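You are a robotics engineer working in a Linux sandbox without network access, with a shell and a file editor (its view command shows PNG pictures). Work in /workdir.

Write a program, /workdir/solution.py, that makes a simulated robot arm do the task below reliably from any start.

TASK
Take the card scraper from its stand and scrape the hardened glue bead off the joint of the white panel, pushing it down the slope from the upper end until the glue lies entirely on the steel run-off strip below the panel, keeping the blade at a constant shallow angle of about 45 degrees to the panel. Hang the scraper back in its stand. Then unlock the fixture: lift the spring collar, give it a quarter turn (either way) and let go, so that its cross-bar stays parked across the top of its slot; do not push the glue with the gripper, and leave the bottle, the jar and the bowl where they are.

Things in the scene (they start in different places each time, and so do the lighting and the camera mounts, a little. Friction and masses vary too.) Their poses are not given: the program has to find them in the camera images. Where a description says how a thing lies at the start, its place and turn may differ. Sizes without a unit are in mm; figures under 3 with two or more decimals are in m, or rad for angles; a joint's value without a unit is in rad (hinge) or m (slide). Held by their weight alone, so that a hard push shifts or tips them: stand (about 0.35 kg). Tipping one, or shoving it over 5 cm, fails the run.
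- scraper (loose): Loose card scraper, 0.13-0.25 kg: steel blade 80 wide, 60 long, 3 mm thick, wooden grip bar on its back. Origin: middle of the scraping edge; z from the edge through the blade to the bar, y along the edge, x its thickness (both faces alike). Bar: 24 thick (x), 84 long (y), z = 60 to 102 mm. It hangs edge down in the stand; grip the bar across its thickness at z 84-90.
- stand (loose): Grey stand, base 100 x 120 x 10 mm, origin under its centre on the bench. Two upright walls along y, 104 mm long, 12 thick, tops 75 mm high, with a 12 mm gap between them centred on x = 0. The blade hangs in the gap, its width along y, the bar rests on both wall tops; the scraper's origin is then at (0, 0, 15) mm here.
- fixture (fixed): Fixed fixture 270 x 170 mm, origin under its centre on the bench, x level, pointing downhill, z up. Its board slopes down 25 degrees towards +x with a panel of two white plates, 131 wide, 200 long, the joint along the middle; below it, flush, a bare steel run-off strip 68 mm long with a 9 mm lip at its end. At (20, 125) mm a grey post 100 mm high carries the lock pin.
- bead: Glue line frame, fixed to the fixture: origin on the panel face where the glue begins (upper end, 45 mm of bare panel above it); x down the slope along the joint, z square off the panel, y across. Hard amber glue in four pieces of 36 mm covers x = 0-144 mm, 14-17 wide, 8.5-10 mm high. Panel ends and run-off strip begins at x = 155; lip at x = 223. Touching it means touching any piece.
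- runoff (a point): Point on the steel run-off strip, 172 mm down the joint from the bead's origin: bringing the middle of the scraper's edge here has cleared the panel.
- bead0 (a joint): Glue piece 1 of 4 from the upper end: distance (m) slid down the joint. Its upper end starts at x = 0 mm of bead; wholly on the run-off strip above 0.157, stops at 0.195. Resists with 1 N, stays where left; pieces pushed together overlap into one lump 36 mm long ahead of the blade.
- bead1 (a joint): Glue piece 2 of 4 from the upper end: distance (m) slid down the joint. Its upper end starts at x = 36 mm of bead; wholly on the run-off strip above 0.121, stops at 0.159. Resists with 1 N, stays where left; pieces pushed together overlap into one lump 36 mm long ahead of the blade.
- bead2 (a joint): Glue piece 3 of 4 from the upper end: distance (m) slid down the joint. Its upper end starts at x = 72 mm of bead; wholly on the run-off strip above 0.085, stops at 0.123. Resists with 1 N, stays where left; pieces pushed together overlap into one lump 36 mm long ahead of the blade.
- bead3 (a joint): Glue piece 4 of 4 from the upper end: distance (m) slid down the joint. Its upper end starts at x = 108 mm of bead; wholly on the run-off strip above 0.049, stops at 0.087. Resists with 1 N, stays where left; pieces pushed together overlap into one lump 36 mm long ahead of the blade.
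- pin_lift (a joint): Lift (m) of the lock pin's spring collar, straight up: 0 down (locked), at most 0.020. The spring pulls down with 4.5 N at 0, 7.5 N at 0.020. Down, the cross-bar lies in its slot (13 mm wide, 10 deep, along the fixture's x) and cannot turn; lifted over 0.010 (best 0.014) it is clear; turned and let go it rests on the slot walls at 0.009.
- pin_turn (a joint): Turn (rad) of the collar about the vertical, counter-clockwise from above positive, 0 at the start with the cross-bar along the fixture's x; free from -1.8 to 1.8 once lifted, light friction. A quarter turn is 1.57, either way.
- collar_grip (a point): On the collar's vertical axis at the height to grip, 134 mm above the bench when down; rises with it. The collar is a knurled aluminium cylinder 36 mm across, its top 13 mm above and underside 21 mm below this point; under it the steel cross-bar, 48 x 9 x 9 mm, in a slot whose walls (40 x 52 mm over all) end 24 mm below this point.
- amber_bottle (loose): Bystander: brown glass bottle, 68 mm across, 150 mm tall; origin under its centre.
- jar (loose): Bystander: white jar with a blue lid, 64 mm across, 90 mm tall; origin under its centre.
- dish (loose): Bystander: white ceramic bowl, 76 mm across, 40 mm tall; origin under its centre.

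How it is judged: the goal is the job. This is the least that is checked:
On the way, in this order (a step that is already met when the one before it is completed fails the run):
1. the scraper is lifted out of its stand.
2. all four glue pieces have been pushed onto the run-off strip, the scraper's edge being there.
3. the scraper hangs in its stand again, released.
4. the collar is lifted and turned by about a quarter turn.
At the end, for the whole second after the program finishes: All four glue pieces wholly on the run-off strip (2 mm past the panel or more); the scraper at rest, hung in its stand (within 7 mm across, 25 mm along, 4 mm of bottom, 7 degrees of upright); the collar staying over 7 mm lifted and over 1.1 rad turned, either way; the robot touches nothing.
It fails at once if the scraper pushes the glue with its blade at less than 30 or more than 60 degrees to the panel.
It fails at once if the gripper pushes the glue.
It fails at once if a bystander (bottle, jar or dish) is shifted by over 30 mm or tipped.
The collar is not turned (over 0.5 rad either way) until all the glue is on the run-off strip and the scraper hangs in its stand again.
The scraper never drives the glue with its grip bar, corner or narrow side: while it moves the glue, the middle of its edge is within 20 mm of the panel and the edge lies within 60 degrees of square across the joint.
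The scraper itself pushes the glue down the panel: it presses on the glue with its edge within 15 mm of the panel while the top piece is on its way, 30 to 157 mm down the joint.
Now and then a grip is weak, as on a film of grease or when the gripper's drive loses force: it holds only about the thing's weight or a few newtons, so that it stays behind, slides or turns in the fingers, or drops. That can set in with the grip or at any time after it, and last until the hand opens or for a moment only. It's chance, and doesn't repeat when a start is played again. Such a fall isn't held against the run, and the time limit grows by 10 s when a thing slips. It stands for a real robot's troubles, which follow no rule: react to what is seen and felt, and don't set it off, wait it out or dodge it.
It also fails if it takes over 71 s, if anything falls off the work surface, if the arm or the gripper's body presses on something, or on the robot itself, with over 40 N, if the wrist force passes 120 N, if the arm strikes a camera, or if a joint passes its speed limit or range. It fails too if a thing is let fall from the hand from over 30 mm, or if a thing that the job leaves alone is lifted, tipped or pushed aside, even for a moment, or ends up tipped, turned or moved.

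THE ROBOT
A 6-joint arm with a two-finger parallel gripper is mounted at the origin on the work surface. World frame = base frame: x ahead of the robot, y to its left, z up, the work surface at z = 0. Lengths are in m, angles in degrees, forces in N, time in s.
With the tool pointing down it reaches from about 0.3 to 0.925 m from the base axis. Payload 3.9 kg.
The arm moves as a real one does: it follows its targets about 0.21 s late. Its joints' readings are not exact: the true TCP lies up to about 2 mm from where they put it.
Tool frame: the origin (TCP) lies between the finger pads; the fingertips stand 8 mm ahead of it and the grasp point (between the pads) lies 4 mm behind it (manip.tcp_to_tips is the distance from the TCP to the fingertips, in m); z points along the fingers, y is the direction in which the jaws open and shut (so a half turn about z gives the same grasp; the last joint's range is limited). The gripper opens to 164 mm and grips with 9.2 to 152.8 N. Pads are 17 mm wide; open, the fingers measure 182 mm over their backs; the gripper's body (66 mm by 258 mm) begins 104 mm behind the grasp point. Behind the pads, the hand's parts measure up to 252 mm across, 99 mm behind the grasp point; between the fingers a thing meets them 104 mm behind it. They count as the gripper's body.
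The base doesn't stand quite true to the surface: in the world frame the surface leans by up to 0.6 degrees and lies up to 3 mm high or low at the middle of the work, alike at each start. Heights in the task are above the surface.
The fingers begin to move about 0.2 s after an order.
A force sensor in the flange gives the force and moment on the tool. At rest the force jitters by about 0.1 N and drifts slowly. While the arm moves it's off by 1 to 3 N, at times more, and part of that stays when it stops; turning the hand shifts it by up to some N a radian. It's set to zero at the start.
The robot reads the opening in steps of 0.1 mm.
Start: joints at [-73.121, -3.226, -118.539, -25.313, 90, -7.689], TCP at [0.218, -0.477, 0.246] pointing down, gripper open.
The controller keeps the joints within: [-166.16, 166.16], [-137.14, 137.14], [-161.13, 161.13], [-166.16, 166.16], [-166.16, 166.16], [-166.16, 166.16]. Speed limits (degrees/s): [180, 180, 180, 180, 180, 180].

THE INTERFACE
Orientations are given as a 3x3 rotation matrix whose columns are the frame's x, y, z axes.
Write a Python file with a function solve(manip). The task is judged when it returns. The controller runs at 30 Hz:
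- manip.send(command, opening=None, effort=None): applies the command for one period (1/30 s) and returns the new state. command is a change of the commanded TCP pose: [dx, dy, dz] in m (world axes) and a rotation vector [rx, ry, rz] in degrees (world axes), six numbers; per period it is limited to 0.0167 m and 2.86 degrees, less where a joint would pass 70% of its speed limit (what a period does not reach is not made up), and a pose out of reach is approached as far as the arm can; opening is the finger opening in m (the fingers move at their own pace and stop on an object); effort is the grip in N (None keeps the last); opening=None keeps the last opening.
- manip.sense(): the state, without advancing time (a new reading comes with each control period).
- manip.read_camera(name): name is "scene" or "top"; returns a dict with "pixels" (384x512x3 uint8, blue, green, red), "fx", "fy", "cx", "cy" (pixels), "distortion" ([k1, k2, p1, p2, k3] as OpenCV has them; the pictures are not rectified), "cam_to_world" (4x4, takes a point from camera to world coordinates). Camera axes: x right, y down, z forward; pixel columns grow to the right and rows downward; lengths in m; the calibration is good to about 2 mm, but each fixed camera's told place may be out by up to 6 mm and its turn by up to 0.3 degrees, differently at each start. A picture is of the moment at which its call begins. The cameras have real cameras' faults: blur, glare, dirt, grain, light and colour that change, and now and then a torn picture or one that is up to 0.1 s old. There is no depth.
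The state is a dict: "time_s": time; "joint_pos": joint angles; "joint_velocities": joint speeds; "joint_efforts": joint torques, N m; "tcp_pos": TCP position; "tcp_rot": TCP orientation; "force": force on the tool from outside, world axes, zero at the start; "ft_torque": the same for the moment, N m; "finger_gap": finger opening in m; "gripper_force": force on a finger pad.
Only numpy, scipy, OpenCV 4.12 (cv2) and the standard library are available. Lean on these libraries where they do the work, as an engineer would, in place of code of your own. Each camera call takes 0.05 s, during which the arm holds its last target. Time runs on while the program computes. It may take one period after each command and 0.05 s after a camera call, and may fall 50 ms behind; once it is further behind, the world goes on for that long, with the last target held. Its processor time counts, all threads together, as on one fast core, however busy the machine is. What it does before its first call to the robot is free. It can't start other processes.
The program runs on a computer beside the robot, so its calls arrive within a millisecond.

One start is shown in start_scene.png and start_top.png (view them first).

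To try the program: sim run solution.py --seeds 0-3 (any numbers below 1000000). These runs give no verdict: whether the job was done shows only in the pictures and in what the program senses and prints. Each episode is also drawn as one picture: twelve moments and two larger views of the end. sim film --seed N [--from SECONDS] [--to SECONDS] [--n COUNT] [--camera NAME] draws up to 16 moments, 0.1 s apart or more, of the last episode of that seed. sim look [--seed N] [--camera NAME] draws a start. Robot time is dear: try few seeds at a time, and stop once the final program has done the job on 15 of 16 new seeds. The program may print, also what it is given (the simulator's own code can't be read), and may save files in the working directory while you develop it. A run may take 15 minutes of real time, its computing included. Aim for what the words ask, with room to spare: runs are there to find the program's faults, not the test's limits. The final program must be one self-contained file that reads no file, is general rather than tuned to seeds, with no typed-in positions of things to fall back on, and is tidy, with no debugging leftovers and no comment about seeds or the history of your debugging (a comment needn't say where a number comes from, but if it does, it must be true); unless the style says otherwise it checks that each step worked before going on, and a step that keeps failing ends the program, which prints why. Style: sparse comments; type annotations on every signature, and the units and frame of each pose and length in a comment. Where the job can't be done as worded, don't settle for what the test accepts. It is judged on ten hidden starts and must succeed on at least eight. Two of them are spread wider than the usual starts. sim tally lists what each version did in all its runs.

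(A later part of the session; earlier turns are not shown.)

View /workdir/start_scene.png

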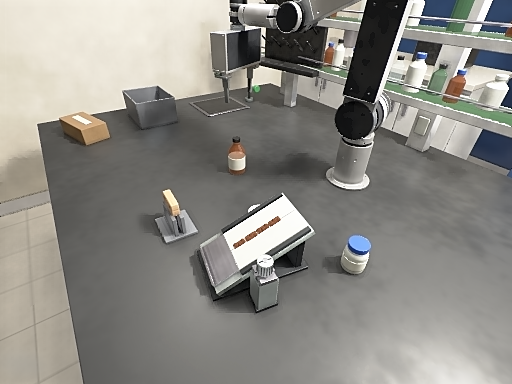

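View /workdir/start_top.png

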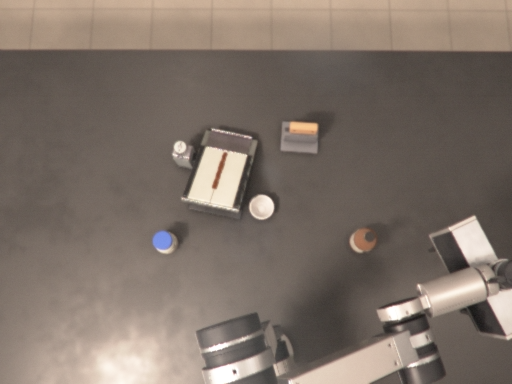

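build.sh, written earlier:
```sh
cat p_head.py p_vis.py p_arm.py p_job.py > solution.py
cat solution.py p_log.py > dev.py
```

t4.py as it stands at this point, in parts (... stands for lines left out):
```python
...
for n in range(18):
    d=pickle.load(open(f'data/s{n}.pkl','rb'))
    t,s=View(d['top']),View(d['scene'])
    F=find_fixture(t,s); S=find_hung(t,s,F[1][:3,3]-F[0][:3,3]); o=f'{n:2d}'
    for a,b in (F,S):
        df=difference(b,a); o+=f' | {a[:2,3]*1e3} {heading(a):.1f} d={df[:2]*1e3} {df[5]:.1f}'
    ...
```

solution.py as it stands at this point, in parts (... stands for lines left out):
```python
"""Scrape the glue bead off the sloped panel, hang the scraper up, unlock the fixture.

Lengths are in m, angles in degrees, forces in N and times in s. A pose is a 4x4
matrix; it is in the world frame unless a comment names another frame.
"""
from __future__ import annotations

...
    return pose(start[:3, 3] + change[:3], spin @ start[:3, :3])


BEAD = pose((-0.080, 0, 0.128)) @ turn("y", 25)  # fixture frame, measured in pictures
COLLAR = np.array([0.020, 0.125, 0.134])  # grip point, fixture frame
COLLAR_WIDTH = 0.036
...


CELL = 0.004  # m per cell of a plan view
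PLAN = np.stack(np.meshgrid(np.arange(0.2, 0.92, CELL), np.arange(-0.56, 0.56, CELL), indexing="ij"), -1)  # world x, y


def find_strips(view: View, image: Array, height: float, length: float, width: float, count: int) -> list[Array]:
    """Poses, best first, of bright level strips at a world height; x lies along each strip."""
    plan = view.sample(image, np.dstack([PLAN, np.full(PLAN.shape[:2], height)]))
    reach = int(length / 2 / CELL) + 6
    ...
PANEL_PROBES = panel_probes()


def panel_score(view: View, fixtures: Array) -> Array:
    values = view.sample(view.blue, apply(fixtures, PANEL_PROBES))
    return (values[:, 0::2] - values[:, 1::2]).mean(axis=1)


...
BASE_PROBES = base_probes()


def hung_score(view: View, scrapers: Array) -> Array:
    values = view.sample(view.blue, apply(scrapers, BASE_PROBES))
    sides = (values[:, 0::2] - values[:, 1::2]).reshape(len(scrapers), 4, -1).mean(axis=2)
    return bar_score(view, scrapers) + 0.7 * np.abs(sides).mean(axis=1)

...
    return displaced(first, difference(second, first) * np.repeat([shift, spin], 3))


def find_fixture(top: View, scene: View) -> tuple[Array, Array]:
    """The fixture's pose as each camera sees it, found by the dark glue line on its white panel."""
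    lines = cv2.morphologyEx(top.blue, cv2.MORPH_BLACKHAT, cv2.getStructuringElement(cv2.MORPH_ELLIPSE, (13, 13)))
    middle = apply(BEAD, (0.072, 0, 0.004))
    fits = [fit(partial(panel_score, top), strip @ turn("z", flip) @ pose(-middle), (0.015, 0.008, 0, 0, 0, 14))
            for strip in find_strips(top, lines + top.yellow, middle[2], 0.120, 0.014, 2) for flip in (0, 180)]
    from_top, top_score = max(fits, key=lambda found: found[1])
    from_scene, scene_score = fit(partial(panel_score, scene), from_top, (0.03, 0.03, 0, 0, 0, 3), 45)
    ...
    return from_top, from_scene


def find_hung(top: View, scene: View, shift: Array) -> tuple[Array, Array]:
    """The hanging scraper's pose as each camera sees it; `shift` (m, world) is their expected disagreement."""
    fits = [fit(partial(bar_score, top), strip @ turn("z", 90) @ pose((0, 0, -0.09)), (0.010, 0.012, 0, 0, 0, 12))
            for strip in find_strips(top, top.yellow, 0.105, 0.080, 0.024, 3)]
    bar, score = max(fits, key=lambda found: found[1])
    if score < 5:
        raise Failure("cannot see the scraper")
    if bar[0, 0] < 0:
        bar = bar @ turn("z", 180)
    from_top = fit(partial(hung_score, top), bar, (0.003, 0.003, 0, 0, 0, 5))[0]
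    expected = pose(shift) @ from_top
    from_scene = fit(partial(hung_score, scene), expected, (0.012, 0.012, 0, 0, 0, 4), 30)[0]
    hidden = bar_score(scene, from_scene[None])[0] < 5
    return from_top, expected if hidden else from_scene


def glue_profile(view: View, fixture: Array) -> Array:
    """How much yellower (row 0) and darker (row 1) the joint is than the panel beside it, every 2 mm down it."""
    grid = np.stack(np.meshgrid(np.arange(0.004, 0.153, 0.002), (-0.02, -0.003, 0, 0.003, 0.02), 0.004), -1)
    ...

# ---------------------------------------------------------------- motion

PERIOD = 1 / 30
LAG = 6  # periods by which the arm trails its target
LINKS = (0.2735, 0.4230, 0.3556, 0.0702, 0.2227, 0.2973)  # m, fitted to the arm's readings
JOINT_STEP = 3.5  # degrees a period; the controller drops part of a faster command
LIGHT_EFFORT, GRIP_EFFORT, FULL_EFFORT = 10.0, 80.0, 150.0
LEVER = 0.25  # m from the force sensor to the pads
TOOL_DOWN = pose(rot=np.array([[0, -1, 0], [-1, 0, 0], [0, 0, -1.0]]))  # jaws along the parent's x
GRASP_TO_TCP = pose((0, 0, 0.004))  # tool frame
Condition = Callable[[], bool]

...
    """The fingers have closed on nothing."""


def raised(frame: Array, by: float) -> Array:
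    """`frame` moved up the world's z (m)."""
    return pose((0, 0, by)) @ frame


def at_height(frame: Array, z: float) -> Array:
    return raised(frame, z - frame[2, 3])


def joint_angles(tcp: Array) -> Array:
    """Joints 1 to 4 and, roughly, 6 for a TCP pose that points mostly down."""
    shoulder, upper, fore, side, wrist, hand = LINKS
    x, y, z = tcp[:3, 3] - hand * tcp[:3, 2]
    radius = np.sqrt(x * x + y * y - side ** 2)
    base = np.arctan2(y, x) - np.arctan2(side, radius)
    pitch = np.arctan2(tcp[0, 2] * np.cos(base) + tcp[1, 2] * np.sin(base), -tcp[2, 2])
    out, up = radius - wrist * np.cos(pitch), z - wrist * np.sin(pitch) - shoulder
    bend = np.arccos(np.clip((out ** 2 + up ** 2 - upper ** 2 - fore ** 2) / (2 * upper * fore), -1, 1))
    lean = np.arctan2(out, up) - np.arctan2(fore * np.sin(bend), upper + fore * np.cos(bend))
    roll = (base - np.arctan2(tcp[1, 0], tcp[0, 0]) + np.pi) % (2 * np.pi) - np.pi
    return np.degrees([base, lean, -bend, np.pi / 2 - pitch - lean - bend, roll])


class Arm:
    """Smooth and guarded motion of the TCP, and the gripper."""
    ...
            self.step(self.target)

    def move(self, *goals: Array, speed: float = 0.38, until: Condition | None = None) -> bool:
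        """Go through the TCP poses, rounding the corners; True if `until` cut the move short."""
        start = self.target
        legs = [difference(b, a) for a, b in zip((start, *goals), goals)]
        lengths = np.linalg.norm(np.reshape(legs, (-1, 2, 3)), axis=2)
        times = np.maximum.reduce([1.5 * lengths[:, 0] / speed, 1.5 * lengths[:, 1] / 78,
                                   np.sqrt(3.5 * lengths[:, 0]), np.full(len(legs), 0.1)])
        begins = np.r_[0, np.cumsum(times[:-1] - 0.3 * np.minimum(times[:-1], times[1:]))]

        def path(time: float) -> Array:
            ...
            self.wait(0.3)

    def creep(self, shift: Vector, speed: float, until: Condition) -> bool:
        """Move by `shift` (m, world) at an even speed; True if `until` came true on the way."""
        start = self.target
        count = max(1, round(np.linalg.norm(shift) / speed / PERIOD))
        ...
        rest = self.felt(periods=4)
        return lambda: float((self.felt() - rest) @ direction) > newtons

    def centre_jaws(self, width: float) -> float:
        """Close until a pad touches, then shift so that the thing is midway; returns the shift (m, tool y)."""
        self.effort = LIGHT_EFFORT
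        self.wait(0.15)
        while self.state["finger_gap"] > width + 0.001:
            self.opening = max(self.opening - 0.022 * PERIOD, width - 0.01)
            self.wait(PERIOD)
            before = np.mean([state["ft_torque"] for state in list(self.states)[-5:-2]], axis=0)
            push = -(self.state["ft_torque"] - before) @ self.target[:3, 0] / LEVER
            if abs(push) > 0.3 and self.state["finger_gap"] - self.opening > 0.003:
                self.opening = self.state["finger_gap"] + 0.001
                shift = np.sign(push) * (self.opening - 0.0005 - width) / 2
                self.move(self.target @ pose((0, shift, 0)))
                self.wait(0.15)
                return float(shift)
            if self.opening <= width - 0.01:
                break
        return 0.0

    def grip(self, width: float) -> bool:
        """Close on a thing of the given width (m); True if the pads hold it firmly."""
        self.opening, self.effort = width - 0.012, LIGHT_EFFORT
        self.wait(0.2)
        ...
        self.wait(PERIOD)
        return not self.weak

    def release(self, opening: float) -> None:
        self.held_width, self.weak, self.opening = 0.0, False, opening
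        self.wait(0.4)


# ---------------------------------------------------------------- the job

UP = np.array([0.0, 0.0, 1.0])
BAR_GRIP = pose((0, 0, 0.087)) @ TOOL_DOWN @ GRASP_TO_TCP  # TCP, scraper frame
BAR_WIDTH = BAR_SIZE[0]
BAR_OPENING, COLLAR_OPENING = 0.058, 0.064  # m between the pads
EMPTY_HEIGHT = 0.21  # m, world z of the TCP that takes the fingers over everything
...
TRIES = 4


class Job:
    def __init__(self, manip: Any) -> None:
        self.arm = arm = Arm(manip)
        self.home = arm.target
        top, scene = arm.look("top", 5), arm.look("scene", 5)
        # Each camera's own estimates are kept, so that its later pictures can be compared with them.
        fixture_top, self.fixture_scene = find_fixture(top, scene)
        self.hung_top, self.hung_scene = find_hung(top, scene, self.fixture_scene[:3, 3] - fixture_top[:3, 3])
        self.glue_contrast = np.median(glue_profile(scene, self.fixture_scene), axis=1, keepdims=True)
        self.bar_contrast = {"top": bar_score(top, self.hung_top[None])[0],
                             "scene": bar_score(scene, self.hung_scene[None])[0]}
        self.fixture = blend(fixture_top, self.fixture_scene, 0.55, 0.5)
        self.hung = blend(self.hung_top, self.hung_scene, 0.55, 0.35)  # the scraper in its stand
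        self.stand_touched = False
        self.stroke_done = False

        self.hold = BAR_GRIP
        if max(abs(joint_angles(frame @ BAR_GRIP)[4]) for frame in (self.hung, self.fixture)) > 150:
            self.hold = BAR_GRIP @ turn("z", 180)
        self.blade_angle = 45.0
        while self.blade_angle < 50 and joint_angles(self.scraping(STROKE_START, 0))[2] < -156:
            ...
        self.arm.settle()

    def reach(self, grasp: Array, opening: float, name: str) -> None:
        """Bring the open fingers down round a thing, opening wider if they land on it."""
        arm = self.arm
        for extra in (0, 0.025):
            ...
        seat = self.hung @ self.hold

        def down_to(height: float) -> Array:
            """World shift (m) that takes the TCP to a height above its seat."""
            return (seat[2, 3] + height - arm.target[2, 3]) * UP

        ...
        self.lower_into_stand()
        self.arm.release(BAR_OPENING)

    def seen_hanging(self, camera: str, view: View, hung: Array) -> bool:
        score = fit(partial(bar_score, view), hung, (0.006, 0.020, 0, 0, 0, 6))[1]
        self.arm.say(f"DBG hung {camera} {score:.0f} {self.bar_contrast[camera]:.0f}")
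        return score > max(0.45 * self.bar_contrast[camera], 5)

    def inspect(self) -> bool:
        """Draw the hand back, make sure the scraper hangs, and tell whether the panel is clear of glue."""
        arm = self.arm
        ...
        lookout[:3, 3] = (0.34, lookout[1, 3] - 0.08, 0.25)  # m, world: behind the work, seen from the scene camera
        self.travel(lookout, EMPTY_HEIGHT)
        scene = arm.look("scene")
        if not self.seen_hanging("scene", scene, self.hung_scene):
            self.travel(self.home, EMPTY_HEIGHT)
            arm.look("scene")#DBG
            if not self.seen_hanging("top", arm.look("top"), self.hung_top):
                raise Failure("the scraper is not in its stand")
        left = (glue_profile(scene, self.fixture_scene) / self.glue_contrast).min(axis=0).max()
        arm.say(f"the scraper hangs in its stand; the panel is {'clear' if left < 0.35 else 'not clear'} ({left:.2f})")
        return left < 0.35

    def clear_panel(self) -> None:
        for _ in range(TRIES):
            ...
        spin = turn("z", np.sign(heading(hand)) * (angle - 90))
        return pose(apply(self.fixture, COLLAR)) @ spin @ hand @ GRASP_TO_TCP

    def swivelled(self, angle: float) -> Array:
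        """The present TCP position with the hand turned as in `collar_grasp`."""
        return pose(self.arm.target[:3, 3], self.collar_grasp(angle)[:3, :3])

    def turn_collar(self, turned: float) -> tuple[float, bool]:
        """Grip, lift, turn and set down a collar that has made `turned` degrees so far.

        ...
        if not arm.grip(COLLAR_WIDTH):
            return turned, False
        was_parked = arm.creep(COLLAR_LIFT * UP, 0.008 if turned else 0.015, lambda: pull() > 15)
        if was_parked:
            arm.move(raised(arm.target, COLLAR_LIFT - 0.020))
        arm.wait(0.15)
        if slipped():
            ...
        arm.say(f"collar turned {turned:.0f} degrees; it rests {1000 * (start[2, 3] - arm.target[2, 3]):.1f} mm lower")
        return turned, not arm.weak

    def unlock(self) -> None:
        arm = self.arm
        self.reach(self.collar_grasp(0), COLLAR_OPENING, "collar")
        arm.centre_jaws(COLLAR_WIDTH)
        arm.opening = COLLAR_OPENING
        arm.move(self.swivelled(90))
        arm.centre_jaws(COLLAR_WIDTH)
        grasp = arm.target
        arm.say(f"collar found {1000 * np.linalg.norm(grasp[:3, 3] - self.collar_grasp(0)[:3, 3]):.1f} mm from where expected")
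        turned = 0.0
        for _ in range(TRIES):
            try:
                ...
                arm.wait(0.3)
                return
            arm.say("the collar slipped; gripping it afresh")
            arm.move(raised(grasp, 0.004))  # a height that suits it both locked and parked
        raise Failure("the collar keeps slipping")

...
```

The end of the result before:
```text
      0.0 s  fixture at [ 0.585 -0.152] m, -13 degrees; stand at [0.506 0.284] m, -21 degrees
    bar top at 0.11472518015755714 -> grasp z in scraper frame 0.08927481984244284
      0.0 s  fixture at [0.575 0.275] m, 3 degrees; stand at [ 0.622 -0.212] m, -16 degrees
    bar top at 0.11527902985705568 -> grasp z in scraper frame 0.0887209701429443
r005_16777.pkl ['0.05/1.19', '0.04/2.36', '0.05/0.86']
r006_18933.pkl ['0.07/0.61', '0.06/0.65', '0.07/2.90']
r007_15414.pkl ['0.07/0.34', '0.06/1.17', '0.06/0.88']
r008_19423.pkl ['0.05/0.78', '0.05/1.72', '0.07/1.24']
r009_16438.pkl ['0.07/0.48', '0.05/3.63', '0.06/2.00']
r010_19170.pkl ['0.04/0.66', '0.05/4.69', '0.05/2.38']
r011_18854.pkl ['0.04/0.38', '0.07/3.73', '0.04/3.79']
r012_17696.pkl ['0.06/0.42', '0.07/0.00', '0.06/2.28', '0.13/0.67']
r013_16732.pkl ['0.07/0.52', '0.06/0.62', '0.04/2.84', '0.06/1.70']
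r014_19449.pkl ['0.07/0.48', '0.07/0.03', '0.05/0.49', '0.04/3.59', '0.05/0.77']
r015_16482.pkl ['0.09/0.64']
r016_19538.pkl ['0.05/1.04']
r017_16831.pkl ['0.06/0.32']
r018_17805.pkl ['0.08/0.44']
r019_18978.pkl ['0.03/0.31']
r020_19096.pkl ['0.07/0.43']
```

```bash
cd /workdir; python3 - <<'E'
import re
def sub(s,a,b):
    assert a in s,a
    return s.replace(a,b)
s=open('p_head.py').read()
s=sub(s,'''Lengths are in m, angles in degrees, forces in N and times in s. A pose is a 4x4
matrix; it is in the world frame unless a comment names another frame.
''','''Both cameras place the fixture and the stand; touch then removes their remaining error.
Lengths are in m, angles in degrees, forces in N and times in s. A pose is a 4x4
matrix; it is in the world frame unless a comment names another frame.
''')
a=s.index('BEAD = pose')
s=s[:a]+'''def raised(frame: Array, by: float) -> Array:
    """`frame` moved up the world's z (m)."""
    return pose((0, 0, by)) @ frame


def at_height(frame: Array, z: float) -> Array:
    """`frame` moved to a world height (m)."""
    return raised(frame, z - frame[2, 3])


def blend(first: Array, second: Array, shift: float, spin: float) -> Array:
    """The pose that lies the given shares of the shift and of the turn from `first` to `second`."""
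    return displaced(first, difference(second, first) * np.repeat([shift, spin], 3))


BEAD = pose((-0.080, 0, 0.128)) @ turn("y", 25)  # m, fixture frame; the offset was measured in pictures
COLLAR = np.array([0.020, 0.125, 0.134])  # m, grip point in the fixture frame
COLLAR_WIDTH = 0.036  # m
HUNG = pose((0, 0, 0.015))  # m, the hanging scraper in the stand frame
BAR_CENTRE = np.array([0, 0, 0.081])  # m, scraper frame
BAR_SIZE = np.array([0.024, 0.084, 0.042])  # m, along the scraper's axes

'''
open('p_head.py','w').write(s)

s=open('p_vis.py').read()
s=s[:s.index('def blend')]+s[s.index('def find_fixture'):]
s=sub(s,"0.120, 0.014, 2)","0.120, 0.014, 3)")
s=sub(s,'''def find_hung(top: View, scene: View, shift: Array) -> tuple[Array, Array]:
    """The hanging scraper's pose as each camera sees it; `shift` (m, world) is their expected disagreement."""
''','''def find_hung(top: View, scene: View, fixtures: tuple[Array, Array]) -> tuple[Array, Array]:
    """The hanging scraper's pose as each camera sees it, given the fixture's as each sees it."""
''')
s=sub(s,'''            for strip in find_strips(top, top.yellow, 0.105, 0.080, 0.024, 3)]''','''            for strip in find_strips(top, top.yellow, 0.105, 0.080, 0.024, 6)
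            if np.linalg.norm(strip[:2, 3] - fixtures[0][:2, 3]) > 0.11]''')
s=sub(s,"bar, score = max(fits, key=lambda found: found[1])","bar, score = max(fits, key=lambda found: found[1], default=(pose(), 0.0))")
s=sub(s,"expected = pose(shift) @ from_top","expected = pose(fixtures[1][:3, 3] - fixtures[0][:3, 3]) @ from_top")
s=sub(s,'''PLAN = np.stack(np.meshgrid(np.arange(0.2, 0.92, CELL), np.arange(-0.56, 0.56, CELL), indexing="ij"), -1)  # world x, y''','''PLAN = np.moveaxis(np.mgrid[0.2:0.92:CELL, -0.56:0.56:CELL], 0, -1)  # m, world x and y of its cells''')
s=sub(s,"bright level strips at a world height; x lies","bright level strips (m) at a world height (m); x lies")
s=sub(s,'''def panel_score(view: View, fixtures: Array) -> Array:
''','''def panel_score(view: View, fixtures: Array) -> Array:
    """Mean step in brightness across the panel's and the glue's outlines, for each fixture pose."""
''')
s=sub(s,'''def hung_score(view: View, scrapers: Array) -> Array:
''','''def hung_score(view: View, scrapers: Array) -> Array:
    """`bar_score` plus the step across the outline of the stand's base, for each pose of the hanging scraper."""
''')
open('p_vis.py','w').write(s)

s=open('p_arm.py').read()
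s=s[:s.index('def raised')]+s[s.index('def joint_angles'):]
s=sub(s,"PERIOD = 1 / 30","PERIOD = 1 / 30  # s")
s=sub(s,"10.0, 80.0, 150.0","10.0, 80.0, 150.0  # N")
s=sub(s,"# tool frame","# m, tool frame")
s=sub(s,'''        begins = np.r_''','''        if self.weak:
            times *= 1.5
        begins = np.r_''')
s=sub(s,"Go through the TCP poses, rounding the corners;","Go through the TCP poses at up to `speed` (m/s), rounding corners;")
s=sub(s,"at an even speed;","at an even speed (m/s);")
a=s.index('    def centre_jaws'); b=s.index('    def grip(')
s=s[:a]+'''    def centre_jaws(self, width: float) -> float:
        """Close until a pad touches a thing `width` (m) wide, and centre on it; returns the shift (m, tool y)."""
        self.effort = LIGHT_EFFORT
        self.wait(0.15)
        while self.state["finger_gap"] > width + 0.001 and self.opening > width - 0.01:
            self.opening -= 0.022 * PERIOD
            self.wait(PERIOD)
            # The moment shows a sideways push far more cleanly than the force does.
            before = np.mean([state["ft_torque"] for state in list(self.states)[-5:-2]], axis=0)
            push = -(self.state["ft_torque"] - before) @ self.target[:3, 0] / LEVER
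            gap = self.state["finger_gap"]
            closing = gap - self.opening > 0.003
            if closing and abs(push) > 0.25:
                shift = float(np.sign(push) * (gap + 0.0005 - width) / 2)
                self.opening = gap + 0.001
                self.move(self.target @ pose((0, shift, 0)))
                self.wait(0.15)
                return shift + (self.centre_jaws(width) if abs(shift) > 0.006 else 0.0)
        return 0.0

'''+s[b:]
s=sub(s,'''    def release(self, opening: float) -> None:
''','''    def release(self, opening: float) -> None:
        """Let go, to an opening in m."""
''')
open('p_arm.py','w').write(s)

s=open('p_job.py').read()
s=''.join(l for l in s.splitlines(True) if 'DBG' not in l)
s=sub(s,"pose((0, 0, 0.087)) @ TOOL_DOWN @ GRASP_TO_TCP  # TCP, scraper frame","pose((0, 0, 0.0855)) @ TOOL_DOWN @ GRASP_TO_TCP  # m, TCP in the scraper frame")
s=sub(s,"BAR_WIDTH = BAR_SIZE[0]","BAR_WIDTH = BAR_SIZE[0]  # m")
s=sub(s,'''class Job:
    def __init__(self, manip: Any) -> None:
        self.arm = arm = Arm(manip)
        self.home = arm.target
        top, scene = arm.look("top", 5), arm.look("scene", 5)
        # Each camera's own estimates are kept, so that its later pictures can be compared with them.
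        fixture_top, self.fixture_scene = find_fixture(top, scene)
        self.hung_top, self.hung_scene = find_hung(top, scene, self.fixture_scene[:3, 3] - fixture_top[:3, 3])
''','''def survey(arm: Arm) -> tuple[View, View, tuple[Array, Array], tuple[Array, Array]]:
    """The top and scene views, and the poses of the fixture and the hanging scraper in each."""
    for _ in range(TRIES):
        top, scene = arm.look("top", 5), arm.look("scene", 5)
        try:
            fixtures = find_fixture(top, scene)
            return top, scene, fixtures, find_hung(top, scene, fixtures)
        except Failure as failure:
            arm.say(str(failure))
            arm.wait(0.5)
    raise Failure("cannot make out the work in the pictures")


class Job:
    def __init__(self, manip: Any) -> None:
        self.arm = arm = Arm(manip)
        self.home = arm.target
        # Each camera's own estimates are kept, so that its later pictures can be compared with them.
        top, scene, (fixture_top, self.fixture_scene), (self.hung_top, self.hung_scene) = survey(arm)
''')
s=sub(s,'''        self.bar_contrast = {"top": bar_score(top, self.hung_top[None])[0],
                             "scene": bar_score(scene, self.hung_scene[None])[0]}
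''','''        self.bar_contrast_top = bar_score(top, self.hung_top[None])[0]
        self.bar_contrast_scene = bar_score(scene, self.hung_scene[None])[0]
''')
a=s.index('    def seen_hanging'); b=s.index('    def inspect')
s=s[:a]+s[b:]
s=sub(s,'self.seen_hanging("scene", scene, self.hung_scene)','still_hangs(scene, self.hung_scene, self.bar_contrast_scene)')
s=sub(s,'self.seen_hanging("top", arm.look("top"), self.hung_top)','still_hangs(arm.look("top"), self.hung_top, self.bar_contrast_top)')
s=sub(s,'''        left = (glue_profile(scene, self.fixture_scene) / self.glue_contrast).min(axis=0).max()
        arm.say(f"the scraper hangs in its stand; the panel is {'clear' if left < 0.35 else 'not clear'} ({left:.2f})")
        return left < 0.35
''','''        clear = bool((glue_profile(scene, self.fixture_scene) / self.glue_contrast).min(axis=0).max() < 0.35)
        arm.say(f"the scraper hangs in its stand; the panel is {'clear' if clear else 'not clear'}")
        return clear
''')
s=sub(s,"Bring the open fingers down round a thing, opening wider if they land on it.","Bring the fingers down to a TCP pose round a thing, at a wider `opening` (m) if they land on it.")
s=sub(s,"takes the TCP to a height above","takes the TCP to a height (m) above")
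s=sub(s,'''        arm.say(f"collar found {1000 * np.linalg.norm(grasp[:3, 3] - self.collar_grasp(0)[:3, 3]):.1f} mm from where expected")
''','''        error = np.linalg.norm(grasp[:3, 3] - self.collar_grasp(0)[:3, 3])
        arm.say(f"collar found {1000 * error:.1f} mm from where expected")
''')
s=sub(s,'''        if was_parked:
''','''        if was_parked:  # it has reached the top of its 20 mm of travel
''')
s=sub(s,"        self.hold = BAR_GRIP\n","        self.hold = BAR_GRIP  # TCP in the scraper frame\n")
s=sub(s,'''        arm.move(self.swivelled(90))
''','''        arm.move(pose(arm.target[:3, 3], self.collar_grasp(90)[:3, :3]))
''')
a=s.index('    def swivelled'); b=s.index('    def turn_collar')
s=s[:a]+s[b:]
s=sub(s,'''    def unlock(self) -> None:
''','''    def unlock(self) -> None:
        """Feel for the collar's axis from two sides, then give the collar its quarter turn."""
''')
s=sub(s,"# a height that suits it both locked and parked","# a height that suits the collar locked or parked")
open('p_job.py','w').write(s)
s=open('p_vis.py').read()
s=sub(s,'def glue_profile','''def still_hangs(view: View, hung: Array, contrast: float) -> bool:
    """Whether the bar shows at or near the scraper pose `hung`, where it once had the given `bar_score`."""
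    return fit(partial(bar_score, view), hung, (0.006, 0.020, 0, 0, 0, 6))[1] > max(0.45 * contrast, 6)


def glue_profile''')
open('p_vis.py','w').write(s)
E
sh build.sh; sed -i 's/F\[1\]\[:3,3\]-F\[0\]\[:3,3\]/F/' t4.py; python3 t4.py | cut -c1-100; awk 'length>120' solution.py; cat solution.py
```

```text
 0 | [572.9 281.6] 14.3 d=[ 7.4 -8.6] 0.0 | [503.5 -26.1] -3.7 d=[11.3 -3.9] -1.0 [ 21.8 136.7] [ 17
 1 | [ 512.8 -128. ] -15.8 d=[-11.9  -6.6] 0.9 | [627.4 244. ] 10.4 d=[-9.8 -3.6] -0.6 [17.  88.3] [
 2 | [ 589.8 -157.9] -13.2 d=[-8. 11.] 0.2 | [508.9 280.8] -20.6 d=[-6.  6.] -0.5 [ 20.3 132.8] [ 16
 3 | [575.1 271.2] 2.6 d=[-0.4  6.3] 0.1 | [ 620.2 -218.8] -15.5 d=[ 2.4 11.9] -0.1 [47.8 85.3] [38.
 4 | [ 595.1 -205.6] -13.7 d=[ 3.8 -1.9] 0.9 | [531.5 103.6] -15.2 d=[3.4 0.7] 0.3 [ 8.3 99.3] [ 6.2
 5 | [517.   97.8] -7.4 d=[ 0.9 -2. ] 0.9 | [ 652.3 -276.8] -21.1 d=[7.4 1.5] 1.2 [ 28.7 116.6] [20.
 6 | [570.7 -88.6] -3.8 d=[3.6 1. ] -0.4 | [581.3 198.5] -7.3 d=[7.7 5.9] 0.1 [ 18.8 115.1] [17.  95
 7 | [477.6 161.3] -8.9 d=[-4.1  2.8] 0.1 | [ 600.1 -157.2] 14.7 d=[-1.9  7.1] -0.8 [ 13.2 153. ] [ 
 8 | [ 515.3 -241.6] 9.1 d=[0.4 0.4] -0.1 | [619.4 153.1] -6.1 d=[3.8 5.8] 0.8 [ 7. 92.] [ 5.2 76.8]
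 9 | [514.1  92.8] 8.5 d=[-11.5   1.2] 0.3 | [ 640.2 -184.7] 19.5 d=[-7.8  9. ] -0.6 [ 35.8 192.4] [
10 | [ 553.  -268.9] -11.7 d=[1.3 2.6] 0.0 | [505.5 247.3] 15.5 d=[2.5 5. ] 0.1 [13.8 99.2] [11.5 74
11 | [ 511.6 -272.7] -15.0 d=[ 3.7 -3.1] 0.5 | [619.4 106.8] -16.3 d=[8.9 1.5] -0.6 [ 12.6 136.7] [ 
12 | [622.   93.4] -10.1 d=[-0.9 -0.6] -0.8 | [510.3 -81.7] -17.9 d=[3.  3.2] -1.9 [ 8.1 89.7] [ 6.1
13 | [578.9 190.2] -7.7 d=[-11.4  -2.6] -0.1 | [ 625.4 -100.5] -23.0 d=[-7.5  1.5] 0.8 [ 25.6 129.2]
14 | [533.6 244.1] 11.6 d=[ 1.6 -2.3] 0.0 | [492.1 -69.9] 10.2 d=[6.2 3.5] -0.6 [ 45.  160.3] [ 37.2
15 | [ 563.8 -232.4] -14.6 d=[-1.   2.7] -0.8 | [508.6 234.4] -7.0 d=[ 2.9 -1.5] -0.7 [  6.7 148.7] 
16 | [598.9 114.1] -4.9 d=[ 6.1 15.3] -0.4 | [ 489.  -128.9] 15.7 d=[ 7.9 27. ] -0.9 [ 12.3 131.3] [
17 | [ 483.  -225.6] -4.3 d=[11.7 -7.6] 0.2 | [623.  138.9] 5.0 d=[13.6 -2. ] 0.2 [21.7 84.1] [18.  
"""Scrape the glue bead off the sloped panel, hang the scraper up, unlock the fixture.

Both cameras place the fixture and the stand; touch then removes their remaining error.
Lengths are in m, angles in degrees, forces in N and times in s. A pose is a 4x4
matrix; it is in the world frame unless a comment names another frame.
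"""
from __future__ import annotations

from collections import deque
from functools import partial
from typing import Any, Callable, Sequence

import cv2
import numpy as np
from scipy import ndimage, optimize
from scipy.spatial.transform import Rotation

Array = np.ndarray
Vector = Sequence[float] | Array


class Failure(Exception):
    """A step did not work and the job cannot go on."""


def pose(xyz: Vector = (0, 0, 0), rot: Array | None = None) -> Array:
    out = np.eye(4)
    out[:3, 3] = xyz
    if rot is not None:
        out[:3, :3] = rot
    return out


def turn(axis: str, degrees: float) -> Array:
    return pose(rot=Rotation.from_euler(axis, degrees, degrees=True).as_matrix())


def apply(frame: Array, points: Vector) -> Array:
    """Points (m, in `frame`) in the frame's parent; `frame` may be a stack of poses."""
    points = np.asarray(points, float)
    if frame.ndim == 2:
        return points @ frame[:3, :3].T + frame[:3, 3]
    return points @ frame[:, :3, :3].transpose(0, 2, 1) + frame[:, None, :3, 3]


def heading(frame: Array) -> float:
    return float(np.degrees(np.arctan2(frame[1, 0], frame[0, 0])))


def difference(goal: Array, start: Array) -> Array:
    """Shift (m) and rotation vector (degrees) from start to goal, in their parent's axes."""
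    spin = Rotation.from_matrix(goal[:3, :3] @ start[:3, :3].T).as_rotvec(degrees=True)
    return np.r_[goal[:3, 3] - start[:3, 3], spin]


def displaced(start: Array, change: Array) -> Array:
    """The inverse of `difference`."""
    spin = Rotation.from_rotvec(change[3:], degrees=True).as_matrix()
    return pose(start[:3, 3] + change[:3], spin @ start[:3, :3])


def raised(frame: Array, by: float) -> Array:
    """`frame` moved up the world's z (m)."""
    return pose((0, 0, by)) @ frame


def at_height(frame: Array, z: float) -> Array:
    """`frame` moved to a world height (m)."""
    return raised(frame, z - frame[2, 3])


def blend(first: Array, second: Array, shift: float, spin: float) -> Array:
    """The pose that lies the given shares of the shift and of the turn from `first` to `second`."""
    return displaced(first, difference(second, first) * np.repeat([shift, spin], 3))


BEAD = pose((-0.080, 0, 0.128)) @ turn("y", 25)  # m, fixture frame; the offset was measured in pictures
COLLAR = np.array([0.020, 0.125, 0.134])  # m, grip point in the fixture frame
COLLAR_WIDTH = 0.036  # m
HUNG = pose((0, 0, 0.015))  # m, the hanging scraper in the stand frame
BAR_CENTRE = np.array([0, 0, 0.081])  # m, scraper frame
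BAR_SIZE = np.array([0.024, 0.084, 0.042])  # m, along the scraper's axes


# ---------------------------------------------------------------- perception

class View:
    """The trimmed mean of a few pictures from one camera, with its calibration."""

    def __init__(self, shots: list[dict[str, Any]]) -> None:
        shot = shots[0]
        self.frame = np.asarray(shot["cam_to_world"], float)
        self.matrix = np.array([[shot["fx"], 0, shot["cx"]], [0, shot["fy"], shot["cy"]], [0, 0, 1]])
        self.distortion = np.asarray(shot["distortion"], float)
        stack = np.sort(np.stack([s["pixels"] for s in shots]), axis=0)
        trim = (len(shots) + 1) // 4
        image = stack[trim:len(shots) - trim].mean(axis=0, dtype=np.float32)
        bench = np.median(image[128::4, 96:-96:4].reshape(-1, 3), axis=0)
        blue, green, red = cv2.split(image * (100 / np.maximum(bench, 1)))  # the bench becomes grey 100
        self.blue = cv2.GaussianBlur(blue, (0, 0), 0.8)
        self.yellow = cv2.GaussianBlur(0.6 * red + 0.4 * green - blue, (0, 0), 0.8)
        self.wood = self.yellow + 0.15 * self.blue

    def project(self, points: Array) -> Array:
        """Pixels of world points (m)."""
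        local = (points - self.frame[:3, 3]) @ self.frame[:3, :3]
        xy = local[..., :2] / local[..., 2:]
        r2 = xy[..., :1] ** 2 + xy[..., 1:] ** 2
        xy = xy * (1 + r2 * (self.distortion[0] + r2 * self.distortion[1]))
        return xy * np.diag(self.matrix)[:2] + self.matrix[:2, 2]

    def sample(self, image: Array, points: Array) -> Array:
        """Values of one of this view's images at world points (m)."""
        return sample(image, self.project(points))


def sample(image: Array, pixels: Array) -> Array:
    grid = pixels.astype(np.float32).reshape(len(pixels), -1, 2)
    values = cv2.remap(image, grid, None, cv2.INTER_LINEAR, borderMode=cv2.BORDER_REPLICATE)
    return values.reshape(pixels.shape[:-1])


CELL = 0.004  # m per cell of a plan view
PLAN = np.moveaxis(np.mgrid[0.2:0.92:CELL, -0.56:0.56:CELL], 0, -1)  # m, world x and y of its cells


def find_strips(view: View, image: Array, height: float, length: float, width: float, count: int) -> list[Array]:
    """Poses, best first, of bright level strips (m) at a world height (m); x lies along each strip."""
    plan = view.sample(image, np.dstack([PLAN, np.full(PLAN.shape[:2], height)]))
    reach = int(length / 2 / CELL) + 6
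    dx, dy = np.mgrid[-reach:reach + 1, -reach:reach + 1] * CELL
    angles = np.arange(-90, 90, 10)
    responses = []
    for angle in np.radians(angles):
        along = np.abs(dx * np.cos(angle) + dy * np.sin(angle)) < length / 2
        across = dy * np.cos(angle) - dx * np.sin(angle)
        bands = [(along & (np.abs(across - offset) < width / 2)).astype(np.float32)
                 for offset in (0, width + CELL, -width - CELL)]
        middle, left, right = (cv2.filter2D(plan, -1, band / band.sum()) for band in bands)
        responses.append(middle - np.maximum(left, right))
    best = np.max(responses, axis=0)
    peaks = np.argwhere(best == ndimage.maximum_filter(best, 15))
    peaks = sorted(peaks, key=lambda cell: -best[tuple(cell)])[:count]
    return [pose((*PLAN[i, j], height)) @ turn("z", angles[np.argmax([r[i, j] for r in responses])])
            for i, j in peaks]


def fit(score: Callable[[Array], Array], guess: Array, reach: Vector, rounds: int = 22) -> tuple[Array, float]:
    """The best-scoring pose near `guess`, and its score.

    `reach` bounds the search: x, y, z (m) and rotation vector (degrees) in the guess's own frame.
    """
    reach = np.asarray(reach, float)
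    free = np.flatnonzero(reach)

    def poses(values: Array) -> Array:
        change = np.zeros((values.shape[1], 6))
        change[:, free] = values.T * reach[free]
        out = np.tile(np.eye(4), (len(change), 1, 1))
        out[:, :3, :3] = Rotation.from_rotvec(change[:, 3:], degrees=True).as_matrix()
        out[:, :3, 3] = change[:, :3]
        return guess @ out

    result = optimize.differential_evolution(
        lambda values: -score(poses(values)), [(-1, 1)] * len(free), maxiter=rounds, popsize=20, tol=0,
        mutation=(0.4, 0.8), recombination=0.9, polish=False, vectorized=True, updating="deferred", rng=0)
    return poses(result.x[:, None])[0], float(-result.fun)


def panel_probes() -> Array:
    """Pairs of points (m, fixture frame) astride the panel's and the glue's outlines, light side first."""
    pairs = [((0.152, y, 0), (0.158, y, 0)) for y in np.linspace(-0.055, 0.055, 14)]
    pairs += [((-0.002, y, 0.004), (0.004, y, 0.004)) for y in np.linspace(-0.004, 0.004, 6)]
    pairs += [((0.146, y, 0.004), (0.140, y, 0.004)) for y in np.linspace(-0.004, 0.004, 6)]
    for side in (1, -1):
        pairs += [((x, side * 0.062, 0.001), (x, side * 0.069, 0.001)) for x in np.linspace(-0.04, 0.15, 16)]
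        pairs += [((x, side * 0.011, 0.004), (x, side * 0.004, 0.004)) for x in np.linspace(0.005, 0.14, 12)]
    return apply(BEAD, np.reshape(pairs, (-1, 3)))


PANEL_PROBES = panel_probes()


def panel_score(view: View, fixtures: Array) -> Array:
    """Mean step in brightness across the panel's and the glue's outlines, for each fixture pose."""
    values = view.sample(view.blue, apply(fixtures, PANEL_PROBES))
    return (values[:, 0::2] - values[:, 1::2]).mean(axis=1)


def box_edges() -> tuple[Array, Array]:
    """End points of a unit cube's edges, and the normals of the two faces that meet at each."""
    axes = np.eye(3)
    faces = np.array([(a * axes[i - 1], b * axes[i - 2]) for i in range(3) for a in (1, -1) for b in (1, -1)])
    along = np.cross(faces[:, 0], faces[:, 1])
    return (faces.sum(axis=1)[:, None] + along[:, None] * [[-1], [1]]) / 2, faces


BOX_ENDS, BOX_FACES = box_edges()


def bar_score(view: View, scrapers: Array) -> Array:
    """Mean step in wood colour across the outline of the grip bar, for each scraper pose."""
    ends = BOX_ENDS * BAR_SIZE + BAR_CENTRE
    eye = np.einsum("nij,ni->nj", scrapers[:, :3, :3], view.frame[:3, 3] - scrapers[:, :3, 3])
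    facing = np.einsum("efk,nek->nef", BOX_FACES, eye[:, None] - ends[:, 0]) > 0
    pixels = view.project(apply(scrapers, ends.reshape(-1, 3))).reshape(-1, 12, 2, 2)
    start, span = pixels[:, :, 0], pixels[:, :, 1] - pixels[:, :, 0]
    length = np.linalg.norm(span, axis=-1) + 1e-6
    outward = span[..., ::-1] * [1, -1] / length[..., None]
    outward *= np.sign(((start - pixels.mean(axis=(1, 2))[:, None]) * outward).sum(axis=-1, keepdims=True))
    spots = start[:, :, None] + span[:, :, None] * np.linspace(0.08, 0.92, 6)[:, None]
    step = sample(view.wood, spots - 1.2 * outward[:, :, None]) - sample(view.wood, spots + 1.2 * outward[:, :, None])
    weight = length * (facing[..., 0] != facing[..., 1])
    return (step.mean(axis=-1) * weight).sum(axis=1) / weight.sum(axis=1)


def base_probes() -> Array:
    """Pairs of points (m, frame of the hanging scraper) astride each side of the stand's base."""
    pairs = [[[(side * x, along * 0.055, 0.010) for x in (0.047, 0.053)] for along in np.linspace(-1, 1, 10)]
             for side in (1, -1)]
    pairs += [[[(along * 0.045, side * y, 0.010) for y in (0.057, 0.063)] for along in np.linspace(-1, 1, 10)]
              for side in (1, -1)]
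    return apply(np.linalg.inv(HUNG), np.reshape(pairs, (-1, 3)))


BASE_PROBES = base_probes()


def hung_score(view: View, scrapers: Array) -> Array:
    """`bar_score` plus the step across the outline of the stand's base, for each pose of the hanging scraper."""
    values = view.sample(view.blue, apply(scrapers, BASE_PROBES))
    sides = (values[:, 0::2] - values[:, 1::2]).reshape(len(scrapers), 4, -1).mean(axis=2)
    return bar_score(view, scrapers) + 0.7 * np.abs(sides).mean(axis=1)


def find_fixture(top: View, scene: View) -> tuple[Array, Array]:
    """The fixture's pose as each camera sees it, found by the dark glue line on its white panel."""
    lines = cv2.morphologyEx(top.blue, cv2.MORPH_BLACKHAT, cv2.getStructuringElement(cv2.MORPH_ELLIPSE, (13, 13)))
    middle = apply(BEAD, (0.072, 0, 0.004))
    fits = [fit(partial(panel_score, top), strip @ turn("z", flip) @ pose(-middle), (0.015, 0.008, 0, 0, 0, 14))
            for strip in find_strips(top, lines + top.yellow, middle[2], 0.120, 0.014, 3) for flip in (0, 180)]
    from_top, top_score = max(fits, key=lambda found: found[1])
    from_scene, scene_score = fit(partial(panel_score, scene), from_top, (0.03, 0.03, 0, 0, 0, 3), 45)
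    if min(top_score, scene_score) < 12:
        raise Failure("cannot see the fixture")
    return from_top, from_scene


def find_hung(top: View, scene: View, fixtures: tuple[Array, Array]) -> tuple[Array, Array]:
    """The hanging scraper's pose as each camera sees it, given the fixture's as each sees it."""
    fits = [fit(partial(bar_score, top), strip @ turn("z", 90) @ pose((0, 0, -0.09)), (0.010, 0.012, 0, 0, 0, 12))
            for strip in find_strips(top, top.yellow, 0.105, 0.080, 0.024, 6)
            if np.linalg.norm(strip[:2, 3] - fixtures[0][:2, 3]) > 0.11]
    bar, score = max(fits, key=lambda found: found[1], default=(pose(), 0.0))
    if score < 5:
        raise Failure("cannot see the scraper")
    if bar[0, 0] < 0:
        bar = bar @ turn("z", 180)
    from_top = fit(partial(hung_score, top), bar, (0.003, 0.003, 0, 0, 0, 5))[0]
    expected = pose(fixtures[1][:3, 3] - fixtures[0][:3, 3]) @ from_top
    from_scene = fit(partial(hung_score, scene), expected, (0.012, 0.012, 0, 0, 0, 4), 30)[0]
    hidden = bar_score(scene, from_scene[None])[0] < 5
    return from_top, expected if hidden else from_scene


def still_hangs(view: View, hung: Array, contrast: float) -> bool:
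    """Whether the bar shows at or near the scraper pose `hung`, where it once had the given `bar_score`."""
    return fit(partial(bar_score, view), hung, (0.006, 0.020, 0, 0, 0, 6))[1] > max(0.45 * contrast, 6)


def glue_profile(view: View, fixture: Array) -> Array:
    """How much yellower (row 0) and darker (row 1) the joint is than the panel beside it, every 2 mm down it."""
    grid = np.stack(np.meshgrid(np.arange(0.004, 0.153, 0.002), (-0.02, -0.003, 0, 0.003, 0.02), 0.004), -1)
    points = apply(fixture @ BEAD, grid[:, :, 0])
    rows = [view.sample(image, points) for image in (view.yellow, -view.blue)]
< truncated lines 294-458 >
...(width) if abs(shift) > 0.006 else 0.0)
        return 0.0

    def grip(self, width: float) -> bool:
        """Close on a thing of the given width (m); True if the pads hold it firmly."""
        self.opening, self.effort = width - 0.012, LIGHT_EFFORT
        self.wait(0.2)
        self.effort = GRIP_EFFORT
        self.wait(0.4)
        if abs(self.state["finger_gap"] - width) > 0.004:
            return False
        self.held_width = width
        self.wait(PERIOD)
        return not self.weak

    def release(self, opening: float) -> None:
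        """Let go, to an opening in m."""
        self.held_width, self.weak, self.opening = 0.0, False, opening
        self.wait(0.4)


# ---------------------------------------------------------------- the job

UP = np.array([0.0, 0.0, 1.0])
BAR_GRIP = pose((0, 0, 0.0855)) @ TOOL_DOWN @ GRASP_TO_TCP  # m, TCP in the scraper frame
BAR_WIDTH = BAR_SIZE[0]  # m
BAR_OPENING, COLLAR_OPENING = 0.058, 0.064  # m between the pads
EMPTY_HEIGHT = 0.21  # m, world z of the TCP that takes the fingers over everything
CARRY_HEIGHT = 0.27  # m, world z of the TCP that takes the held blade over everything
STROKE_START, STROKE_END = -0.022, 0.174  # m, x of the edge in the bead frame
PRESS = 4.0  # N of the edge on the panel
COLLAR_LIFT = 0.0145  # m above the locked position
TRIES = 4


def survey(arm: Arm) -> tuple[View, View, tuple[Array, Array], tuple[Array, Array]]:
    """The top and scene views, and the poses of the fixture and the hanging scraper in each."""
    for _ in range(TRIES):
        top, scene = arm.look("top", 5), arm.look("scene", 5)
        try:
            fixtures = find_fixture(top, scene)
            return top, scene, fixtures, find_hung(top, scene, fixtures)
        except Failure as failure:
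            arm.say(str(failure))
            arm.wait(0.5)
    raise Failure("cannot make out the work in the pictures")


class Job:
    def __init__(self, manip: Any) -> None:
        self.arm = arm = Arm(manip)
        self.home = arm.target
        # Each camera's own estimates are kept, so that its later pictures can be compared with them.
        top, scene, (fixture_top, self.fixture_scene), (self.hung_top, self.hung_scene) = survey(arm)
        self.glue_contrast = np.median(glue_profile(scene, self.fixture_scene), axis=1, keepdims=True)
        self.bar_contrast_top = bar_score(top, self.hung_top[None])[0]
        self.bar_contrast_scene = bar_score(scene, self.hung_scene[None])[0]
        self.fixture = blend(fixture_top, self.fixture_scene, 0.55, 0.5)
        self.hung = blend(self.hung_top, self.hung_scene, 0.55, 0.35)  # the scraper in its stand
        self.stand_touched = False
        self.stroke_done = False

        self.hold = BAR_GRIP  # TCP in the scraper frame
        if max(abs(joint_angles(frame @ BAR_GRIP)[4]) for frame in (self.hung, self.fixture)) > 150:
            self.hold = BAR_GRIP @ turn("z", 180)
        self.blade_angle = 45.0
        while self.blade_angle < 50 and joint_angles(self.scraping(STROKE_START, 0))[2] < -156:
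            self.blade_angle += 1  # keeps the elbow off its limit when the fixture is near the base
        arm.say(f"fixture at {self.fixture[:2, 3].round(3)} m, {heading(self.fixture):.0f} degrees; "
                f"stand at {self.hung[:2, 3].round(3)} m, {heading(self.hung):.0f} degrees")

    def travel(self, goal: Array, height: float) -> None:
        """Up to `height` (m, world z of the TCP), across, and down to `goal`."""
        here = self.arm.target
        self.arm.move(at_height(here, max(height, here[2, 3])), at_height(goal, max(height, goal[2, 3])), goal)
        self.arm.settle()

    def reach(self, grasp: Array, opening: float, name: str) -> None:
        """Bring the fingers down to a TCP pose round a thing, at a wider `opening` (m) if they land on it."""
        arm = self.arm
        for extra in (0, 0.025):
            arm.opening = opening + extra
            self.travel(raised(grasp, 0.04), EMPTY_HEIGHT)
            if not arm.creep(-0.04 * UP, 0.06, arm.pushed(UP, 7)):
                return
        raise Failure(f"the fingers cannot get round the {name}")

    # ---- scraper

    def take_scraper(self) -> None:
        """From round the bar, grip the scraper firmly and lift it clear of the stand."""
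        arm = self.arm
        for _ in range(TRIES):
            arm.move(self.hung @ self.hold)
            shift = arm.centre_jaws(BAR_WIDTH) * arm.target[:3, 1]
            if not self.stand_touched:
                # Most of the cameras' error at the stand is shared by the fixture.
                self.hung = pose(shift) @ self.hung
                self.fixture = pose(0.7 * shift) @ self.fixture
                self.stand_touched = True
            if arm.grip(BAR_WIDTH):
                arm.move(raised(arm.target, 0.075), speed=0.2)
                if not arm.weak:
                    arm.say(f"scraper lifted out; it was {1000 * np.linalg.norm(shift):.1f} mm from where expected")
                    return
                self.lower_into_stand()
            arm.release(BAR_WIDTH + 0.018)
        raise Failure("cannot get a firm grip on the scraper")

    def scraping(self, x: float, z: float) -> Array:
        """TCP pose that puts the edge at (x, 0, z) m in the bead frame, the blade leaning uphill."""
        return self.fixture @ BEAD @ pose((x, 0, z)) @ turn("y", self.blade_angle - 90) @ self.hold

    def seen_to_slip(self) -> bool:
        """Whether the scene camera shows that the scraper has slid or turned in the fingers."""
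        scene = self.arm.look("scene", 3)
        bias = pose(self.hung_scene[:3, 3] - self.hung[:3, 3])
        bar = bias @ self.arm.tcp @ np.linalg.inv(self.hold) @ pose(BAR_CENTRE)
        found, score = fit(lambda bars: bar_score(scene, bars @ pose(-BAR_CENTRE)), bar, (0, 0.008, 0.025, 30, 0, 0))
        slip = difference(np.linalg.inv(bar) @ found, pose())
        gain = score - bar_score(scene, (bar @ pose(-BAR_CENTRE))[None])[0]
        return gain > 5 and (abs(slip[2]) > 0.009 or abs(slip[3]) > 8)

    def present_scraper(self) -> None:
        """Bring the scraper over the top of the panel, going back for a new grip if it slips."""
        arm = self.arm
        for attempt in range(TRIES):
            self.take_scraper()
            self.travel(self.scraping(STROKE_START, 0.030), CARRY_HEIGHT)
            if not (arm.weak or (attempt < 2 and self.seen_to_slip())):
                return
            arm.say("the scraper is not held as it was taken; going back to the stand")
            self.hang_scraper()
        raise Failure("the scraper keeps slipping in the fingers")

    def scrape(self) -> None:
        """Set the edge on the panel above the glue and push it down to the run-off strip."""
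        arm = self.arm
        axes = (self.fixture @ BEAD)[:3, :3]
        arm.move(self.scraping(STROKE_START, 0.017))
        arm.wait(0.3)
        rest, moment = arm.felt(periods=4), arm.felt("ft_torque", 4)
        if not arm.creep(-0.028 * axes[:, 2], 0.010,
                         lambda: (moment - arm.felt("ft_torque", 1)) @ axes[:, 1] > 0.2):
            arm.say("the edge did not meet the panel")
            return
        touch = float((arm.target[:3, 3] - self.scraping(0, 0)[:3, 3]) @ axes[:, 2])
        arm.say(f"edge on the panel, {1000 * touch:.1f} mm above where expected, at {self.blade_angle:.0f} degrees")

        x, z, speed, regrips = STROKE_START, touch + 0.0003, 0.0, 0
        while x < STROKE_END:
            speed = min(speed + 0.15 * PERIOD, 0.045, 0.012 + 3 * (STROKE_END - x))
            x += speed * PERIOD
            force = (arm.felt() - rest) @ axes
            if np.linalg.norm(force) > 30:
                arm.say("the blade has caught")
                break
            if not arm.weak:
                z = max(z + np.clip(0.0003 * (force[2] - PRESS), -0.003, 0.02) * PERIOD, touch - 0.006)
            arm.step(self.scraping(x, z))
            if x >= STROKE_END:
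                arm.wait(0.35)
                self.stroke_done = True
                arm.say("edge on the run-off strip")
            if arm.weak and x > 0.05 and regrips < 2:
                # Two or more glue pieces prop the edge, so the scraper stands while the fingers are open.
                arm.release(BAR_WIDTH + 0.008)
                arm.grip(BAR_WIDTH)
                if not arm.held_width:
                    raise Dropped
                arm.say("gripped the scraper afresh on the panel")
                speed, regrips = 0.0, regrips + 1
        arm.move(self.scraping(x - 0.008, z + 0.012))

    def lower_into_stand(self) -> None:
        """From above the stand, feel the blade into the gap and the bar on to the walls."""
        arm = self.arm
        seat = self.hung @ self.hold

        def down_to(height: float) -> Array:
            """World shift (m) that takes the TCP to a height (m) above its seat."""
            return (seat[2, 3] + height - arm.target[2, 3]) * UP

        for across in (0, 0.004, -0.004, 0.008, -0.008):
            arm.move(at_height(pose(across * self.hung[:3, 0]) @ seat, arm.target[2, 3]))
            arm.wait(0.1)
            if not arm.creep(down_to(0.028), 0.05, arm.pushed(UP, 3.5)):
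                break
            arm.say("the edge missed the stand's gap")
            arm.move(raised(arm.target, 0.010))
            arm.wait(0.2)
        else:
            raise Failure("cannot find the stand's gap")
        if not arm.weak and arm.creep(down_to(0.004), 0.035, arm.pushed(UP, 3)):
            arm.move(raised(arm.target, 0.003))
            arm.wait(0.3)
        if arm.creep(down_to(-0.013), 0.012, arm.pushed(UP, 2.2)):
            arm.say(f"bar on the stand, {1000 * (arm.target[2, 3] - seat[2, 3]):.1f} mm above where it was taken")
        else:
            arm.say("did not feel the bar meet the stand")

    def hang_scraper(self) -> None:
        self.travel(raised(self.hung @ self.hold, 0.090), CARRY_HEIGHT)
        self.lower_into_stand()
        self.arm.release(BAR_OPENING)

    def inspect(self) -> bool:
        """Draw the hand back, make sure the scraper hangs, and tell whether the panel is clear of glue."""
        arm = self.arm
        lookout = self.collar_grasp(0)
        lookout[:3, 3] = (0.34, lookout[1, 3] - 0.08, 0.25)  # m, world: behind the work, seen from the scene camera
        self.travel(lookout, EMPTY_HEIGHT)
        scene = arm.look("scene")
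        if not still_hangs(scene, self.hung_scene, self.bar_contrast_scene):
            self.travel(self.home, EMPTY_HEIGHT)
            if not still_hangs(arm.look("top"), self.hung_top, self.bar_contrast_top):
                raise Failure("the scraper is not in its stand")
        clear = bool((glue_profile(scene, self.fixture_scene) / self.glue_contrast).min(axis=0).max() < 0.35)
        arm.say(f"the scraper hangs in its stand; the panel is {'clear' if clear else 'not clear'}")
        return clear

    def clear_panel(self) -> None:
        for _ in range(TRIES):
            try:
                self.reach(self.hung @ self.hold, BAR_OPENING, "scraper's bar")
                self.present_scraper()
                self.scrape()
                self.hang_scraper()
            except Dropped:
                self.arm.say("the scraper has left the hand")
                self.arm.release(BAR_OPENING)
            if self.inspect() and self.stroke_done:
                return
        raise Failure("glue is still on the panel")

    # ---- collar

    def collar_grasp(self, angle: float) -> Array:
        """TCP pose on the locked collar; the jaws lie across the fixture at 0 and along it at 90."""
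        hand = pose(rot=(self.fixture @ self.hold)[:3, :3])
        spin = turn("z", np.sign(heading(hand)) * (angle - 90))
        return pose(apply(self.fixture, COLLAR)) @ spin @ hand @ GRASP_TO_TCP

    def turn_collar(self, turned: float) -> tuple[float, bool]:
        """Grip, lift, turn and set down a collar that has made `turned` degrees so far.

        Returns the degrees made now, and whether it was felt to park without a slip.
        """
        arm = self.arm
        arm.wait(0.3)
        rest = arm.felt(periods=4)[2]

        def pull() -> float:
            return rest - arm.felt(periods=3)[2]

        def slipped() -> bool:
            return arm.weak or pull() < 4

        if not arm.grip(COLLAR_WIDTH):
            return turned, False
        was_parked = arm.creep(COLLAR_LIFT * UP, 0.008 if turned else 0.015, lambda: pull() > 15)
        if was_parked:  # it has reached the top of its 20 mm of travel
            arm.move(raised(arm.target, COLLAR_LIFT - 0.020))
        arm.wait(0.15)
        if slipped():
            return turned, False
        arm.say(f"collar lifted against {pull():.1f} N")

        turned = turned if was_parked else 0.0
        start, moment = arm.target, arm.felt("ft_torque", 4)[2]
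        goal = start @ turn("z", np.sign(heading(self.hold)) * (90 - turned))
        blocked = arm.move(goal, until=lambda: slipped() or abs(arm.felt("ft_torque")[2] - moment) > 0.5)
        arm.wait(0.25)
        turned += abs(difference(arm.target, start)[5])
        if slipped() or (blocked and turned < 60):
            return turned, False

        def resting() -> bool:
            return pull() < 1

        if not (arm.creep(-0.004 * UP, 0.02, resting) or arm.creep(-0.0075 * UP, 0.004, resting)):
            return turned, False
        arm.say(f"collar turned {turned:.0f} degrees; it rests {1000 * (start[2, 3] - arm.target[2, 3]):.1f} mm lower")
        return turned, not arm.weak

    def unlock(self) -> None:
        """Feel for the collar's axis from two sides, then give the collar its quarter turn."""
        arm = self.arm
        self.reach(self.collar_grasp(0), COLLAR_OPENING, "collar")
        arm.centre_jaws(COLLAR_WIDTH)
        arm.opening = COLLAR_OPENING
        arm.move(pose(arm.target[:3, 3], self.collar_grasp(90)[:3, :3]))
        arm.centre_jaws(COLLAR_WIDTH)
        grasp = arm.target
        error = np.linalg.norm(grasp[:3, 3] - self.collar_grasp(0)[:3, 3])
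        arm.say(f"collar found {1000 * error:.1f} mm from where expected")
        turned = 0.0
        for _ in range(TRIES):
            try:
                turned, parked = self.turn_collar(turned)
            except Dropped:
                parked = False
            arm.release(COLLAR_WIDTH + 0.012)
            if parked:
                arm.move(at_height(arm.target, EMPTY_HEIGHT))
                arm.wait(0.3)
                return
            arm.say("the collar slipped; gripping it afresh")
            arm.move(raised(grasp, 0.004))  # a height that suits the collar locked or parked
        raise Failure("the collar keeps slipping")


def solve(manip: Any) -> None:
    try:
        job = Job(manip)
        job.clear_panel()
        job.unlock()
        job.arm.say("done")
    except Failure as failure:
        print(f"Stopped: {failure}")
```

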